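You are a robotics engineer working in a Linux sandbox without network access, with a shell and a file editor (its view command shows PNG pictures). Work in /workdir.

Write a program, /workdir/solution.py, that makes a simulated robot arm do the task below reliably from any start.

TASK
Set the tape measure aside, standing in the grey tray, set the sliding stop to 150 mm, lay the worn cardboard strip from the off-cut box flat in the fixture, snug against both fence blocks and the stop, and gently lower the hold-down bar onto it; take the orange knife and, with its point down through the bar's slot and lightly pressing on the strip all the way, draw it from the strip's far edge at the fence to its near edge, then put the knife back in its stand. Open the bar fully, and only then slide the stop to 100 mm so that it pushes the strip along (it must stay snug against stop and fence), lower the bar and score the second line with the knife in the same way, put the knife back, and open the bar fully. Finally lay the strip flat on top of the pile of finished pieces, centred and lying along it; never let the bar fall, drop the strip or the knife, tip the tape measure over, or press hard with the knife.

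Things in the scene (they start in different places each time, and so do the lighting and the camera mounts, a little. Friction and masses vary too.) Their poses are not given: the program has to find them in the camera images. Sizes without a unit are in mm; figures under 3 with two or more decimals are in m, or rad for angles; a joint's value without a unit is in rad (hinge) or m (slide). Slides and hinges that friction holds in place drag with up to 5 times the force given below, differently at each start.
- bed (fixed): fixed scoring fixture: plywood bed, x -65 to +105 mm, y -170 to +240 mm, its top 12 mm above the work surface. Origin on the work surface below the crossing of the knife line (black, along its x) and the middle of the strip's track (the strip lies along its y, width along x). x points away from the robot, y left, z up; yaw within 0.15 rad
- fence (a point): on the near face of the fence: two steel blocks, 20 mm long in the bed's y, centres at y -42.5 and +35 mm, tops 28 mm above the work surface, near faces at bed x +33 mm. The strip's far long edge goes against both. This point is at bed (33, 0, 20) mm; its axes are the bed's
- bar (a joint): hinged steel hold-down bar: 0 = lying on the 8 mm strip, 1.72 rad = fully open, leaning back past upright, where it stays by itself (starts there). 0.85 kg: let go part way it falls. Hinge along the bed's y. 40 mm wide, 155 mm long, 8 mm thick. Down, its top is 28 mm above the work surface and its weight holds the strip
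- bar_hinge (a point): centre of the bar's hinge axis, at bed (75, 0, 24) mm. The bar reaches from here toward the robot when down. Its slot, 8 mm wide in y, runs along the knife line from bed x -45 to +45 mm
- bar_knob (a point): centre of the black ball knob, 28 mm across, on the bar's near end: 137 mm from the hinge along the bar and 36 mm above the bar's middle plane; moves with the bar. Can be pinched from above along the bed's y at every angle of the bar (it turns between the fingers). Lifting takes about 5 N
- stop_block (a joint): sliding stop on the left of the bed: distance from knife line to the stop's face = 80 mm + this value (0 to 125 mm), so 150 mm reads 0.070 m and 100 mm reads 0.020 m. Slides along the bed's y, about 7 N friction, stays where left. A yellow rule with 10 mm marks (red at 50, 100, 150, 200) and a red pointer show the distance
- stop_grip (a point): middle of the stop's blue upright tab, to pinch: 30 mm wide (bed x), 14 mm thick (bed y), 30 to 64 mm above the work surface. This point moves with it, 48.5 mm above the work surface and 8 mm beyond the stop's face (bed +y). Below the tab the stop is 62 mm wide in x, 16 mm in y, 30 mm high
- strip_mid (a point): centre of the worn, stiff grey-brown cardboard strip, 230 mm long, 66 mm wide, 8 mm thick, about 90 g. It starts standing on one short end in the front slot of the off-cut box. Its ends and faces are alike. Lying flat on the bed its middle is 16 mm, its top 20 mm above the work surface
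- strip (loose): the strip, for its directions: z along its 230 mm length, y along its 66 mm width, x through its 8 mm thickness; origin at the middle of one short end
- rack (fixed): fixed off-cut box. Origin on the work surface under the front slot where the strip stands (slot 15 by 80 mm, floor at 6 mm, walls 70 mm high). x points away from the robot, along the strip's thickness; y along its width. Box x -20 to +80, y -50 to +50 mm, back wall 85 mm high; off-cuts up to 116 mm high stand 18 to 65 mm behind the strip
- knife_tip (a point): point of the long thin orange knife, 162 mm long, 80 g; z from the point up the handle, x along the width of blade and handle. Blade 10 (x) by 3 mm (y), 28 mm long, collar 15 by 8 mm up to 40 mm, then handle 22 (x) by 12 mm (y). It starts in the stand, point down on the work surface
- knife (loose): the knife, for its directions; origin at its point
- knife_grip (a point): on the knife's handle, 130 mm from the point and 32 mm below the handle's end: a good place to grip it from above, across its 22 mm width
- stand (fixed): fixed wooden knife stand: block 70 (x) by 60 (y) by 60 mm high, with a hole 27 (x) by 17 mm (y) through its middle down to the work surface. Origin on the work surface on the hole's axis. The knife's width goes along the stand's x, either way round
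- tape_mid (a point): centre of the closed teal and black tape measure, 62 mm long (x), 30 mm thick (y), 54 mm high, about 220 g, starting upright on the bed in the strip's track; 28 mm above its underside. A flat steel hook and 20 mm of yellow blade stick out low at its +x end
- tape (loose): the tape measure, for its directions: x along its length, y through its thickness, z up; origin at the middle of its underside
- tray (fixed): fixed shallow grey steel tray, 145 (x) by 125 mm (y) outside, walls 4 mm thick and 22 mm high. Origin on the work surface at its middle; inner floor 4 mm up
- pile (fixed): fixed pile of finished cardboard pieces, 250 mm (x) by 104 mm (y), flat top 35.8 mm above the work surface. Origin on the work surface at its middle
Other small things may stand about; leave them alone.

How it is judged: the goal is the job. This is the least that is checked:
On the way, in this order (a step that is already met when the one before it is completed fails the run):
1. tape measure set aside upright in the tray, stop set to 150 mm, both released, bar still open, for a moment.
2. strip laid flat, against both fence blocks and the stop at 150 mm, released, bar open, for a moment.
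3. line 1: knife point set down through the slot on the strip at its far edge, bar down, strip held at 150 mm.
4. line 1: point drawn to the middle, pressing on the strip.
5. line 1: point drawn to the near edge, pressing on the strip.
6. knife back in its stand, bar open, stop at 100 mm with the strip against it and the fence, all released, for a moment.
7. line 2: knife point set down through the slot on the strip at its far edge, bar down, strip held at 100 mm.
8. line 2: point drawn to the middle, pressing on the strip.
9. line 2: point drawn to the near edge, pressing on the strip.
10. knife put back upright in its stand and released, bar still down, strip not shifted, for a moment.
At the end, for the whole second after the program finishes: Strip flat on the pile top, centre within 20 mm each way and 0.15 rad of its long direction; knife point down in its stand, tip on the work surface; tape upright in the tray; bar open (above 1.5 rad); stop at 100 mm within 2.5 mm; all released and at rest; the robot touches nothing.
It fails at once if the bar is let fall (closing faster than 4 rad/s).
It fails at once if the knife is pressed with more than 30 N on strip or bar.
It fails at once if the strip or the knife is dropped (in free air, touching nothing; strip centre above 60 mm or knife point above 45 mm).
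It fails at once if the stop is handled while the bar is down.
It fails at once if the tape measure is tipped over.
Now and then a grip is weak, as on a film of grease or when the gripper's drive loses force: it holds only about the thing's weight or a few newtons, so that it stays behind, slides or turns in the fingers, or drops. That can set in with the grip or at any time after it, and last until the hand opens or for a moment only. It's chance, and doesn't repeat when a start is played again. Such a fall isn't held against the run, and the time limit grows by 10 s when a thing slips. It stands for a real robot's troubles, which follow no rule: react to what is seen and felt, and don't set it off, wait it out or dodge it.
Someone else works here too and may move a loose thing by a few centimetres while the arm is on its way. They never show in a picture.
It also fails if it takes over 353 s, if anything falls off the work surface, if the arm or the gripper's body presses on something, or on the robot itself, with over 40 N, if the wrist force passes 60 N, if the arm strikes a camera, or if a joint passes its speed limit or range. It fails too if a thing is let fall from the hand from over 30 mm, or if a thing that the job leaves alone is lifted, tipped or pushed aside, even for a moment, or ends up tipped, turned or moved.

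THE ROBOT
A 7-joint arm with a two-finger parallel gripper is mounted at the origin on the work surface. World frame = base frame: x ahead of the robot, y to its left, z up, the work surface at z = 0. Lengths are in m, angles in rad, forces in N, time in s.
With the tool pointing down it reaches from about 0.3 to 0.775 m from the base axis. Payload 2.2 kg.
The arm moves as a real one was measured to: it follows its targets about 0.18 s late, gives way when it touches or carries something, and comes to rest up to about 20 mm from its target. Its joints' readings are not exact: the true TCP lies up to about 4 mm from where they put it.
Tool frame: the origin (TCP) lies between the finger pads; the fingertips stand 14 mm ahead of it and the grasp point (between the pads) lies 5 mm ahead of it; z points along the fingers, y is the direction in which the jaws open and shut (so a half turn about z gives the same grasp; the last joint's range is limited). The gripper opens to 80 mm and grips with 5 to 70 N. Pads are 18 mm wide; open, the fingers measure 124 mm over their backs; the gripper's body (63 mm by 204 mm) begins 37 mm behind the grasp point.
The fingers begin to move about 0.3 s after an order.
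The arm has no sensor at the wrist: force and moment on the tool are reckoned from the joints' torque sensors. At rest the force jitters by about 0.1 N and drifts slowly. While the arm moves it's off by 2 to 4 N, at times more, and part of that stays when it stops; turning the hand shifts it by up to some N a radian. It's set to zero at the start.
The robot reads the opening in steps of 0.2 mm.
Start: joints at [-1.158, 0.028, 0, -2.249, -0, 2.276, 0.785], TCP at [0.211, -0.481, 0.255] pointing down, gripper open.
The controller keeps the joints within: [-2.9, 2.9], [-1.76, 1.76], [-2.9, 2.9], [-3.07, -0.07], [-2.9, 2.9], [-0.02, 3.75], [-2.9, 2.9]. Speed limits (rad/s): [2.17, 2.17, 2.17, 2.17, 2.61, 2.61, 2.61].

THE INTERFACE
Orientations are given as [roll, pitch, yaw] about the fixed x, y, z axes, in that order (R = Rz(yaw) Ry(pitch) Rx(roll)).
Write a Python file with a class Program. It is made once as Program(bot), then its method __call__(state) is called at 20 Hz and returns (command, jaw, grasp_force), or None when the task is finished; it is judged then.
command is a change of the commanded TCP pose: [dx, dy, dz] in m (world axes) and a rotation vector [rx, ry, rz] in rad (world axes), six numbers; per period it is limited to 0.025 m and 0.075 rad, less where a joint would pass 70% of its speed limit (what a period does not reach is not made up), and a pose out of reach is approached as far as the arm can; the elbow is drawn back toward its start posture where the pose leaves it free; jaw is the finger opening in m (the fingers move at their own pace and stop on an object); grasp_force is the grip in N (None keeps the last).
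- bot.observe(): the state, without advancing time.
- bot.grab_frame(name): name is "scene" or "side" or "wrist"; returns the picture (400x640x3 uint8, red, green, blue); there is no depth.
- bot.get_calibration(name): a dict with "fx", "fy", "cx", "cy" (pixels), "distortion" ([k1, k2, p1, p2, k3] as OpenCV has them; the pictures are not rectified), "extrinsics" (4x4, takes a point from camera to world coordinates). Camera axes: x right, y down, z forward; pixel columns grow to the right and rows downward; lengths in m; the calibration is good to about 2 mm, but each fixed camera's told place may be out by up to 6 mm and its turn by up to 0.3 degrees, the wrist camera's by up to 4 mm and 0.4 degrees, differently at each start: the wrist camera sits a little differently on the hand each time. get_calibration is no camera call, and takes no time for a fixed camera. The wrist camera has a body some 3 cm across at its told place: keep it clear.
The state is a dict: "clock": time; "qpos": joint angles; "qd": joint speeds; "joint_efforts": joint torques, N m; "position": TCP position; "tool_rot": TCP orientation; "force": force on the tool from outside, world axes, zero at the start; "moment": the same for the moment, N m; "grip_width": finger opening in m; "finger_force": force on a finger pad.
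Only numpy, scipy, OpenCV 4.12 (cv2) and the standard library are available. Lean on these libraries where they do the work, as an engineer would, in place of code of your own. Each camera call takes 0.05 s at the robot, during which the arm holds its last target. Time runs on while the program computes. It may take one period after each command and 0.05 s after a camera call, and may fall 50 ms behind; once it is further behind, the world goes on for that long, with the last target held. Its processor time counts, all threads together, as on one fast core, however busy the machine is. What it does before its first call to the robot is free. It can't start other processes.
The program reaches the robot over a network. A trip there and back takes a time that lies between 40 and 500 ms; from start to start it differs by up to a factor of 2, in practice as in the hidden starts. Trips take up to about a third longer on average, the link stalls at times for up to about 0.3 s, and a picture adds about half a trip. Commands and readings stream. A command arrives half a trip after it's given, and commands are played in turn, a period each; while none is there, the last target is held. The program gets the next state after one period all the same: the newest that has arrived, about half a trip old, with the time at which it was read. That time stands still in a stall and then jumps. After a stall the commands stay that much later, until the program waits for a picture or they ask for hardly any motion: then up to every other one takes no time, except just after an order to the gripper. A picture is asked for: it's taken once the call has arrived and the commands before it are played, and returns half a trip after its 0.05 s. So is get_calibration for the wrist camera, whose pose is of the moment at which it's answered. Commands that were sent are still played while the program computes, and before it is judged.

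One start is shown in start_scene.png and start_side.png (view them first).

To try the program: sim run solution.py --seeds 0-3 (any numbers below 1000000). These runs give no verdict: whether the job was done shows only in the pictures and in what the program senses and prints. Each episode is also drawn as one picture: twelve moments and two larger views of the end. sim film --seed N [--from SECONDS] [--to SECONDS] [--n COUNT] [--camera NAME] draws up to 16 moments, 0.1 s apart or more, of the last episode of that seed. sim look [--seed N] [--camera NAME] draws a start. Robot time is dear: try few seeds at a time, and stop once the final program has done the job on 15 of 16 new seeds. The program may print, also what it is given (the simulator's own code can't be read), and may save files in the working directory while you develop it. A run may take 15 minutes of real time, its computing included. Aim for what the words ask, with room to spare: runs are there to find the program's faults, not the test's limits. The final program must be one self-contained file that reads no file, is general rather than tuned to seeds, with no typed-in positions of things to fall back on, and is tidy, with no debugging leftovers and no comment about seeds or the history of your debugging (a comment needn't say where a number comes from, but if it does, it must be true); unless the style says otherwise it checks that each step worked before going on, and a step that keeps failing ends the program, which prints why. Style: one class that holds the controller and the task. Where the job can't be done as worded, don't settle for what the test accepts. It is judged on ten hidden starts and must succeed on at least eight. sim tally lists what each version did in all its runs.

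View /workdir/start_scene.png

View /workdir/start_side.png

```bash
cd /workdir; ls -la; sim --help; sim run --help; sim film --help; sim look --help; nproc; python3 -c "import numpy, scipy, cv2; print(numpy.__version__, scipy.__version__, cv2.__version__)"; python3 -c "import matplotlib"
```

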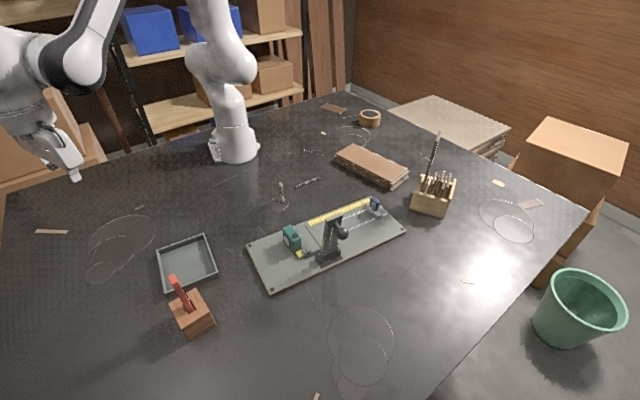

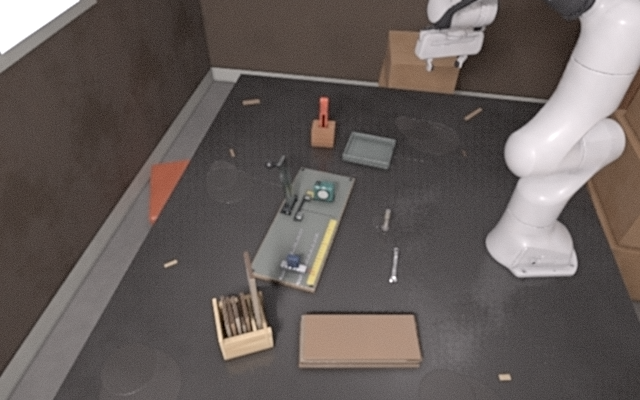

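```text
total 744
drwxr-xr-x  3 agent agent   4096 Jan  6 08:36 .
drwxr-xr-x 23 root  root    4096 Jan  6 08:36 ..
drwxr-xr-x  2 agent agent   4096 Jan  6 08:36 pics
-rw-r--r--  1 agent agent 370793 Jan  1  1970 start_scene.png
-rw-r--r--  1 agent agent 374432 Jan  1  1970 start_side.png
usage: sim [-h] {run,look,film,tally} ...

positional arguments:
  {run,look,film,tally}

options:
  -h, --help            show this help message and exit
usage: sim run [-h] [--seeds SEEDS] [--film] program

positional arguments:
  program

options:
  -h, --help     show this help message and exit
  --seeds SEEDS
  --film
usage: sim film [-h] [--seed SEED] [--from START] [--to STOP] [--n N]
                [--camera CAMERA]

options:
  -h, --help       show this help message and exit
  --seed SEED
  --from START
  --to STOP
  --n N
  --camera CAMERA
usage: sim look [-h] [--seed SEED] [--camera CAMERA]

options:
  -h, --help       show this help message and exit
  --seed SEED
  --camera CAMERA
4
2.3.5 1.16.1 4.12.0
Traceback (most recent call last):
  File "<string>", line 1, in <module>
    import matplotlib
ModuleNotFoundError: No module named 'matplotlib'
```

```bash
cd /workdir; for s in 0 1 2; do sim look --seed $s; done; sim look --seed 0 --camera wrist; ls -la . pics; sim tally
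```

```text
picture: /workdir/pics/look_1.png
picture: /workdir/pics/look_2.png
picture: /workdir/pics/look_3.png
picture: /workdir/pics/look_4.png
.:
total 744
drwxr-xr-x  3 agent agent   4096 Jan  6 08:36 .
drwxr-xr-x 23 root  root    4096 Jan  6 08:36 ..
drwxr-xr-x  2 agent agent   4096 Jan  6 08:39 pics
-rw-r--r--  1 agent agent 370793 Jan  1  1970 start_scene.png
-rw-r--r--  1 agent agent 374432 Jan  1  1970 start_side.png

pics:
total 1440
drwxr-xr-x 2 agent agent   4096 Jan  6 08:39 .
drwxr-xr-x 3 agent agent   4096 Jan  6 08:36 ..
-rw-r--r-- 1 agent agent 363597 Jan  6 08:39 look_1.png
-rw-r--r-- 1 agent agent 361778 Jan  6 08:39 look_2.png
-rw-r--r-- 1 agent agent 366075 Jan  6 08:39 look_3.png
-rw-r--r-- 1 agent agent 366974 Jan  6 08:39 look_4.png
no runs yet
```

View /workdir/pics/look_1.png

View /workdir/pics/look_2.png

View /workdir/pics/look_3.png

View /workdir/pics/look_4.png

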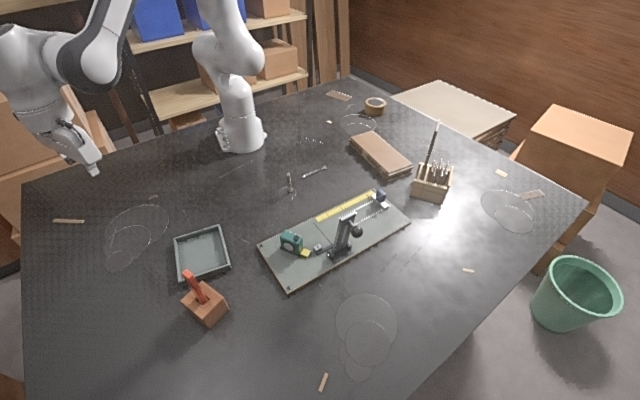

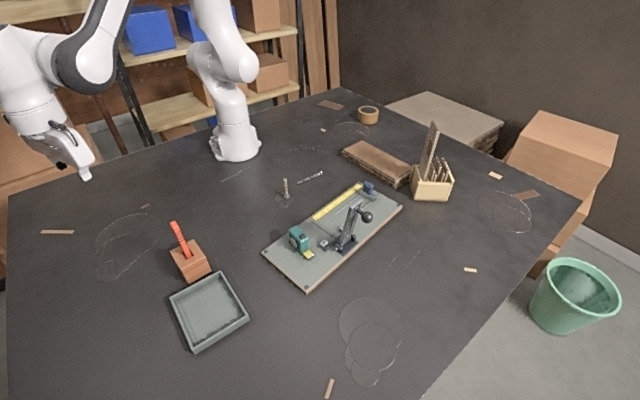

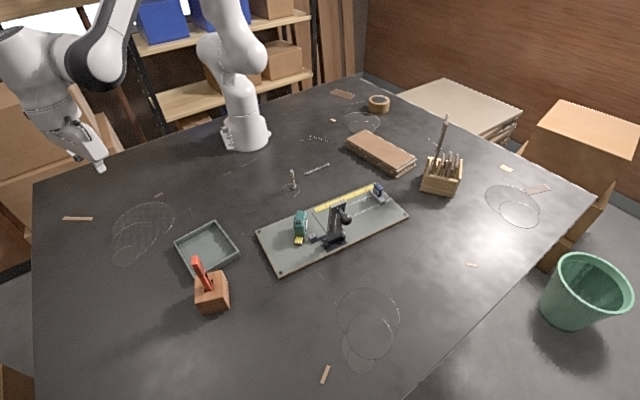

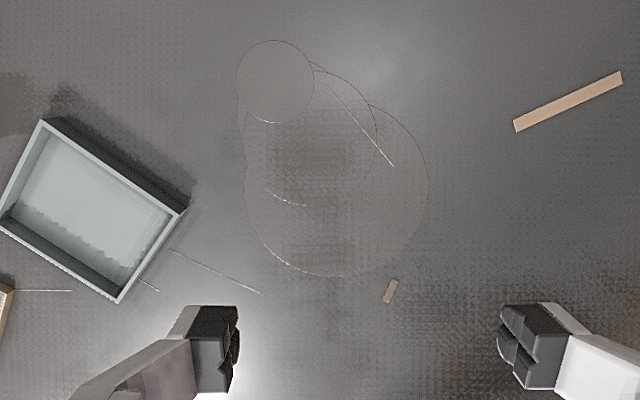

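```bash
mkdir -p /workdir/dev /workdir/data; cd /workdir; cat > dev/probe0.py <<'E'
import numpy as np, pickle, time, os, glob
class Program:
    def __init__(s,bot):
        s.bot=bot; s.g=s.run()
    def __call__(s,st):
        s.st=st
        return next(s.g,None)
    def run(s):
        b=s.bot; np.set_printoptions(precision=4,suppress=True)
        print(s.st)
        d={'st':s.st}
        for n in ('scene','side','wrist'):
            d[n]=(b.grab_frame(n),b.get_calibration(n)); print(n,d[n][1],b.observe()['clock'])
        pickle.dump(d,open('/workdir/data/p0_%03d.pkl'%len(glob.glob('/workdir/data/p0_*')),'wb'))
        yield np.zeros(6),0.08,None
E
sim run dev/probe0.py --seeds 0; ls data pics
```

```text
seed 0: ran (1.97 s)
  peaks (forces smoothed over 0.04 s; joint_speed as a share of its limit): {'wrist_N': 0.04, 'joint_speed': 0.0}
  printed:
    {'clock': 0.0, 'qpos': array([-1.1581,  0.0277,  0.0001, -2.2525, -0.    ,  2.2766,  0.7854]), 'qd': array([-0.0024, -0.0012, -0.0022,  0.    ,  0.0011,  0.004 ,  0.0002]), 'joint_efforts': array([ -0.004 , -29.451 ,   0.0249,  21.4744,   0.476 ,   2.4344,
             0.0297]), 'position': array([ 0.21  , -0.4796,  0.2531]), 'tool_rot': array([-3.1416,  0.0036, -1.158 ]), 'force': array([0., 0., 0.]), 'moment': array([-0.0024, -0.0016, -0.0037]), 'finger_force': 0.0, 'grip_width': 0.08058499999999999}
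    scene {'fx': 298.2380892441622, 'fy': 298.2380892441622, 'cx': 319.4303390399561, 'cy': 199.0843398530393, 'distortion': array([-0.0486,  0.    ,  0.    ,  0.    ,  0.    ]), 'extrinsics': array([[ 0.5968,  0.5621, -0.5726,  0.9599],
           [ 0.8024, -0.4155,  0.4284, -0.3538],
           [ 0.0029, -0.7151, -0.699 ,  0.6624],
           [ 0.    ,  0.    ,  0.    ,  1.    ]])} 0.125
    side {'fx': 441.81873220252027, 'fy': 441.81873220252027, 'cx': 320.1722509896114, 'cy': 194.89729819944796, 'distortion': array([-0.0266,  0.    ,  0.    ,  0.    ,  0.    ]), 'extrinsics': array([[-0.9929, -0.0916,  0.0759,  0.4212],
           [-0.1179,  0.6756, -0.7278,  0.8136],
           [ 0.0154, -0.7316, -0.6816,  0.8772],
           [ 0.    ,  0.    ,  0.    ,  1.    ]])} 0.2667
    wrist {'fx': 352.4173134224306, 'fy': 352.4173134224306, 'cx': 315.79049101629823, 'cy': 204.32961687964854, 'distortion': array([-0.0312,  0.    ,  0.    ,  0.    ,  0.    ]), 'extrinsics': array([[-0.9163, -0.381 , -0.1231,  0.2501],
           [-0.4004,  0.8711,  0.2842, -0.5332],
           [-0.0011,  0.3097, -0.9508,  0.3317],
           [ 0.    ,  0.    ,  0.    ,  1.    ]])} 0.5417
seed 0 drawn, picture: /workdir/pics/film_1_0.png
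1 run
data:
p0_000.pkl

pics:
film_1_0.png
look_1.png
look_2.png
look_3.png
look_4.png
```

```bash
cd /workdir; sim run dev/probe0.py --seeds 1-15 | grep -E "^seed .*ran|^    wrist|\]\]\)\}" | head -70; cat > dev/top.py <<'E'
import numpy as np, cv2, pickle, sys, glob
def proj(P,c):
    T=np.linalg.inv(c['extrinsics']); q=P@T[:3,:3].T+T[:3,3]
    x=q[...,0]/q[...,2]; y=q[...,1]/q[...,2]; k=1+c['distortion'][0]*(x*x+y*y)
    return np.stack([c['fx']*x*k+c['cx'],c['fy']*y*k+c['cy']],-1)
def top(im,c,z,x0=0.1,x1=0.9,y0=-0.6,y1=0.6,res=0.002):
    X,Y=np.meshgrid(np.arange(x1,x0,-res),np.arange(y1,y0,-res),indexing='ij')
    uv=proj(np.stack([X,Y,X*0+z],-1),c).astype(np.float32)
    return cv2.remap(im,uv[...,0],uv[...,1],cv2.INTER_CUBIC)
if __name__=='__main__':
  fs=sorted(glob.glob('data/p0_*'))
  for k in range(0,len(fs),8):
    rows=[]
    for f in fs[k:k+8]:
        d=pickle.load(open(f,'rb'))
        rows.append(np.hstack([top(*d[n],0.012,res=0.0025) for n in('scene','side')]))
    o=np.vstack([np.hstack(rows[i:i+2]) for i in range(0,8,2)])
    cv2.imwrite('pics/top%d.png'%(k//8),o[...,::-1])
E
python3 dev/top.py
```

```text
seed 1: ran (1.96 s)
           [ 0.    ,  0.    ,  0.    ,  1.    ]])} 0.1167
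           [ 0.    ,  0.    ,  0.    ,  1.    ]])} 0.275
    wrist {'fx': 352.4173134224306, 'fy': 352.4173134224306, 'cx': 315.79049101629823, 'cy': 204.32961687964854, 'distortion': array([-0.0312,  0.    ,  0.    ,  0.    ,  0.    ]), 'extrinsics': array([[-0.9163, -0.381 , -0.1231,  0.2501],
           [ 0.    ,  0.    ,  0.    ,  1.    ]])} 0.525
seed 2: ran (2.36 s)
           [ 0.    ,  0.    ,  0.    ,  1.    ]])} 0.2417
           [ 0.    ,  0.    ,  0.    ,  1.    ]])} 0.4833
    wrist {'fx': 352.4173134224306, 'fy': 352.4173134224306, 'cx': 315.79049101629823, 'cy': 204.32961687964854, 'distortion': array([-0.0312,  0.    ,  0.    ,  0.    ,  0.    ]), 'extrinsics': array([[-0.9163, -0.381 , -0.1231,  0.2501],
           [ 0.    ,  0.    ,  0.    ,  1.    ]])} 0.8667
seed 3: ran (2.02 s)
           [ 0.    ,  0.    ,  0.    ,  1.    ]])} 0.1333
           [ 0.    ,  0.    ,  0.    ,  1.    ]])} 0.3167
    wrist {'fx': 352.4173134224306, 'fy': 352.4173134224306, 'cx': 315.79049101629823, 'cy': 204.32961687964854, 'distortion': array([-0.0312,  0.    ,  0.    ,  0.    ,  0.    ]), 'extrinsics': array([[-0.9163, -0.381 , -0.1231,  0.2501],
           [ 0.    ,  0.    ,  0.    ,  1.    ]])} 0.575
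seed 4: ran (2.25 s)
           [ 0.    ,  0.    ,  0.    ,  1.    ]])} 0.1833
           [ 0.    ,  0.    ,  0.    ,  1.    ]])} 0.4
    wrist {'fx': 352.4173134224306, 'fy': 352.4173134224306, 'cx': 315.79049101629823, 'cy': 204.32961687964854, 'distortion': array([-0.0312,  0.    ,  0.    ,  0.    ,  0.    ]), 'extrinsics': array([[-0.9163, -0.381 , -0.1231,  0.2501],
           [ 0.    ,  0.    ,  0.    ,  1.    ]])} 0.775
seed 5: ran (2.17 s)
           [ 0.    ,  0.    ,  0.    ,  1.    ]])} 0.1167
           [ 0.    ,  0.    ,  0.    ,  1.    ]])} 0.475
    wrist {'fx': 352.4173134224306, 'fy': 352.4173134224306, 'cx': 315.79049101629823, 'cy': 204.32961687964854, 'distortion': array([-0.0312,  0.    ,  0.    ,  0.    ,  0.    ]), 'extrinsics': array([[-0.9163, -0.381 , -0.1231,  0.2501],
           [ 0.    ,  0.    ,  0.    ,  1.    ]])} 0.7333
seed 6: ran (2.18 s)
           [ 0.    ,  0.    ,  0.    ,  1.    ]])} 0.1667
           [ 0.    ,  0.    ,  0.    ,  1.    ]])} 0.3917
    wrist {'fx': 352.4173134224306, 'fy': 352.4173134224306, 'cx': 315.79049101629823, 'cy': 204.32961687964854, 'distortion': array([-0.0312,  0.    ,  0.    ,  0.    ,  0.    ]), 'extrinsics': array([[-0.9163, -0.381 , -0.1231,  0.2501],
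           [ 0.    ,  0.    ,  0.    ,  1.    ]])} 0.7167
seed 7: ran (2.08 s)
           [ 0.    ,  0.    ,  0.    ,  1.    ]])} 0.1333
           [ 0.    ,  0.    ,  0.    ,  1.    ]])} 0.3417
    wrist {'fx': 352.4173134224306, 'fy': 352.4173134224306, 'cx': 315.79049101629823, 'cy': 204.32961687964854, 'distortion': array([-0.0312,  0.    ,  0.    ,  0.    ,  0.    ]), 'extrinsics': array([[-0.9163, -0.381 , -0.1231,  0.2501],
           [ 0.    ,  0.    ,  0.    ,  1.    ]])} 0.6417
seed 8: ran (1.93 s)
           [ 0.    ,  0.    ,  0.    ,  1.    ]])} 0.125
           [ 0.    ,  0.    ,  0.    ,  1.    ]])} 0.2833
    wrist {'fx': 352.4173134224306, 'fy': 352.4173134224306, 'cx': 315.79049101629823, 'cy': 204.32961687964854, 'distortion': array([-0.0312,  0.    ,  0.    ,  0.    ,  0.    ]), 'extrinsics': array([[-0.9163, -0.381 , -0.1231,  0.2501],
           [ 0.    ,  0.    ,  0.    ,  1.    ]])} 0.5167
seed 9: ran (2.12 s)
           [ 0.    ,  0.    ,  0.    ,  1.    ]])} 0.15
           [ 0.    ,  0.    ,  0.    ,  1.    ]])} 0.3583
    wrist {'fx': 352.4173134224306, 'fy': 352.4173134224306, 'cx': 315.79049101629823, 'cy': 204.32961687964854, 'distortion': array([-0.0312,  0.    ,  0.    ,  0.    ,  0.    ]), 'extrinsics': array([[-0.9163, -0.381 , -0.1231,  0.2501],
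           [ 0.    ,  0.    ,  0.    ,  1.    ]])} 0.6583
seed 10: ran (2.13 s)
           [ 0.    ,  0.    ,  0.    ,  1.    ]])} 0.1583
           [ 0.    ,  0.    ,  0.    ,  1.    ]])} 0.3583
    wrist {'fx': 352.4173134224306, 'fy': 352.4173134224306, 'cx': 315.79049101629823, 'cy': 204.32961687964854, 'distortion': array([-0.0312,  0.    ,  0.    ,  0.    ,  0.    ]), 'extrinsics': array([[-0.9163, -0.381 , -0.1231,  0.2501],
           [ 0.    ,  0.    ,  0.    ,  1.    ]])} 0.6667
seed 11: ran (2.1 s)
           [ 0.    ,  0.    ,  0.    ,  1.    ]])} 0.15
           [ 0.    ,  0.    ,  0.    ,  1.    ]])} 0.325
    wrist {'fx': 352.4173134224306, 'fy': 352.4173134224306, 'cx': 315.79049101629823, 'cy': 204.32961687964854, 'distortion': array([-0.0312,  0.    ,  0.    ,  0.    ,  0.    ]), 'extrinsics': array([[-0.9163, -0.381 , -0.1231,  0.2501],
           [ 0.    ,  0.    ,  0.    ,  1.    ]])} 0.6333
seed 12: ran (1.92 s)
           [ 0.    ,  0.    ,  0.    ,  1.    ]])} 0.1167
           [ 0.    ,  0.    ,  0.    ,  1.    ]])} 0.275
    wrist {'fx': 352.4173134224306, 'fy': 352.4173134224306, 'cx': 315.79049101629823, 'cy': 204.32961687964854, 'distortion': array([-0.0312,  0.    ,  0.    ,  0.    ,  0.    ]), 'extrinsics': array([[-0.9163, -0.381 , -0.1231,  0.2501],
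           [ 0.    ,  0.    ,  0.    ,  1.    ]])} 0.5
seed 13: ran (2.16 s)
           [ 0.    ,  0.    ,  0.    ,  1.    ]])} 0.1333
           [ 0.    ,  0.    ,  0.    ,  1.    ]])} 0.3667
    wrist {'fx': 352.4173134224306, 'fy': 352.4173134224306, 'cx': 315.79049101629823, 'cy': 204.32961687964854, 'distortion': array([-0.0312,  0.    ,  0.    ,  0.    ,  0.    ]), 'extrinsics': array([[-0.9163, -0.381 , -0.1231,  0.2501],
           [ 0.    ,  0.    ,  0.    ,  1.    ]])} 0.7
seed 14: ran (1.99 s)
           [ 0.    ,  0.    ,  0.    ,  1.    ]])} 0.1417
           [ 0.    ,  0.    ,  0.    ,  1.    ]])} 0.3083
    wrist {'fx': 352.4173134224306, 'fy': 352.4173134224306, 'cx': 315.79049101629823, 'cy': 204.32961687964854, 'distortion': array([-0.0312,  0.    ,  0.    ,  0.    ,  0.    ]), 'extrinsics': array([[-0.9163, -0.381 , -0.1231,  0.2501],
           [ 0.    ,  0.    ,  0.    ,  1.    ]])} 0.5583
Traceback (most recent call last):
  File "/workdir/dev/top.py", line 17, in <module>
    o=np.vstack([np.hstack(rows[i:i+2]) for i in range(0,8,2)])
ValueError: all the input array dimensions except for the concatenation axis must match exactly, but along dimension 1, the array at index 0 has size 1920 and the array at index 3 has size 960
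```

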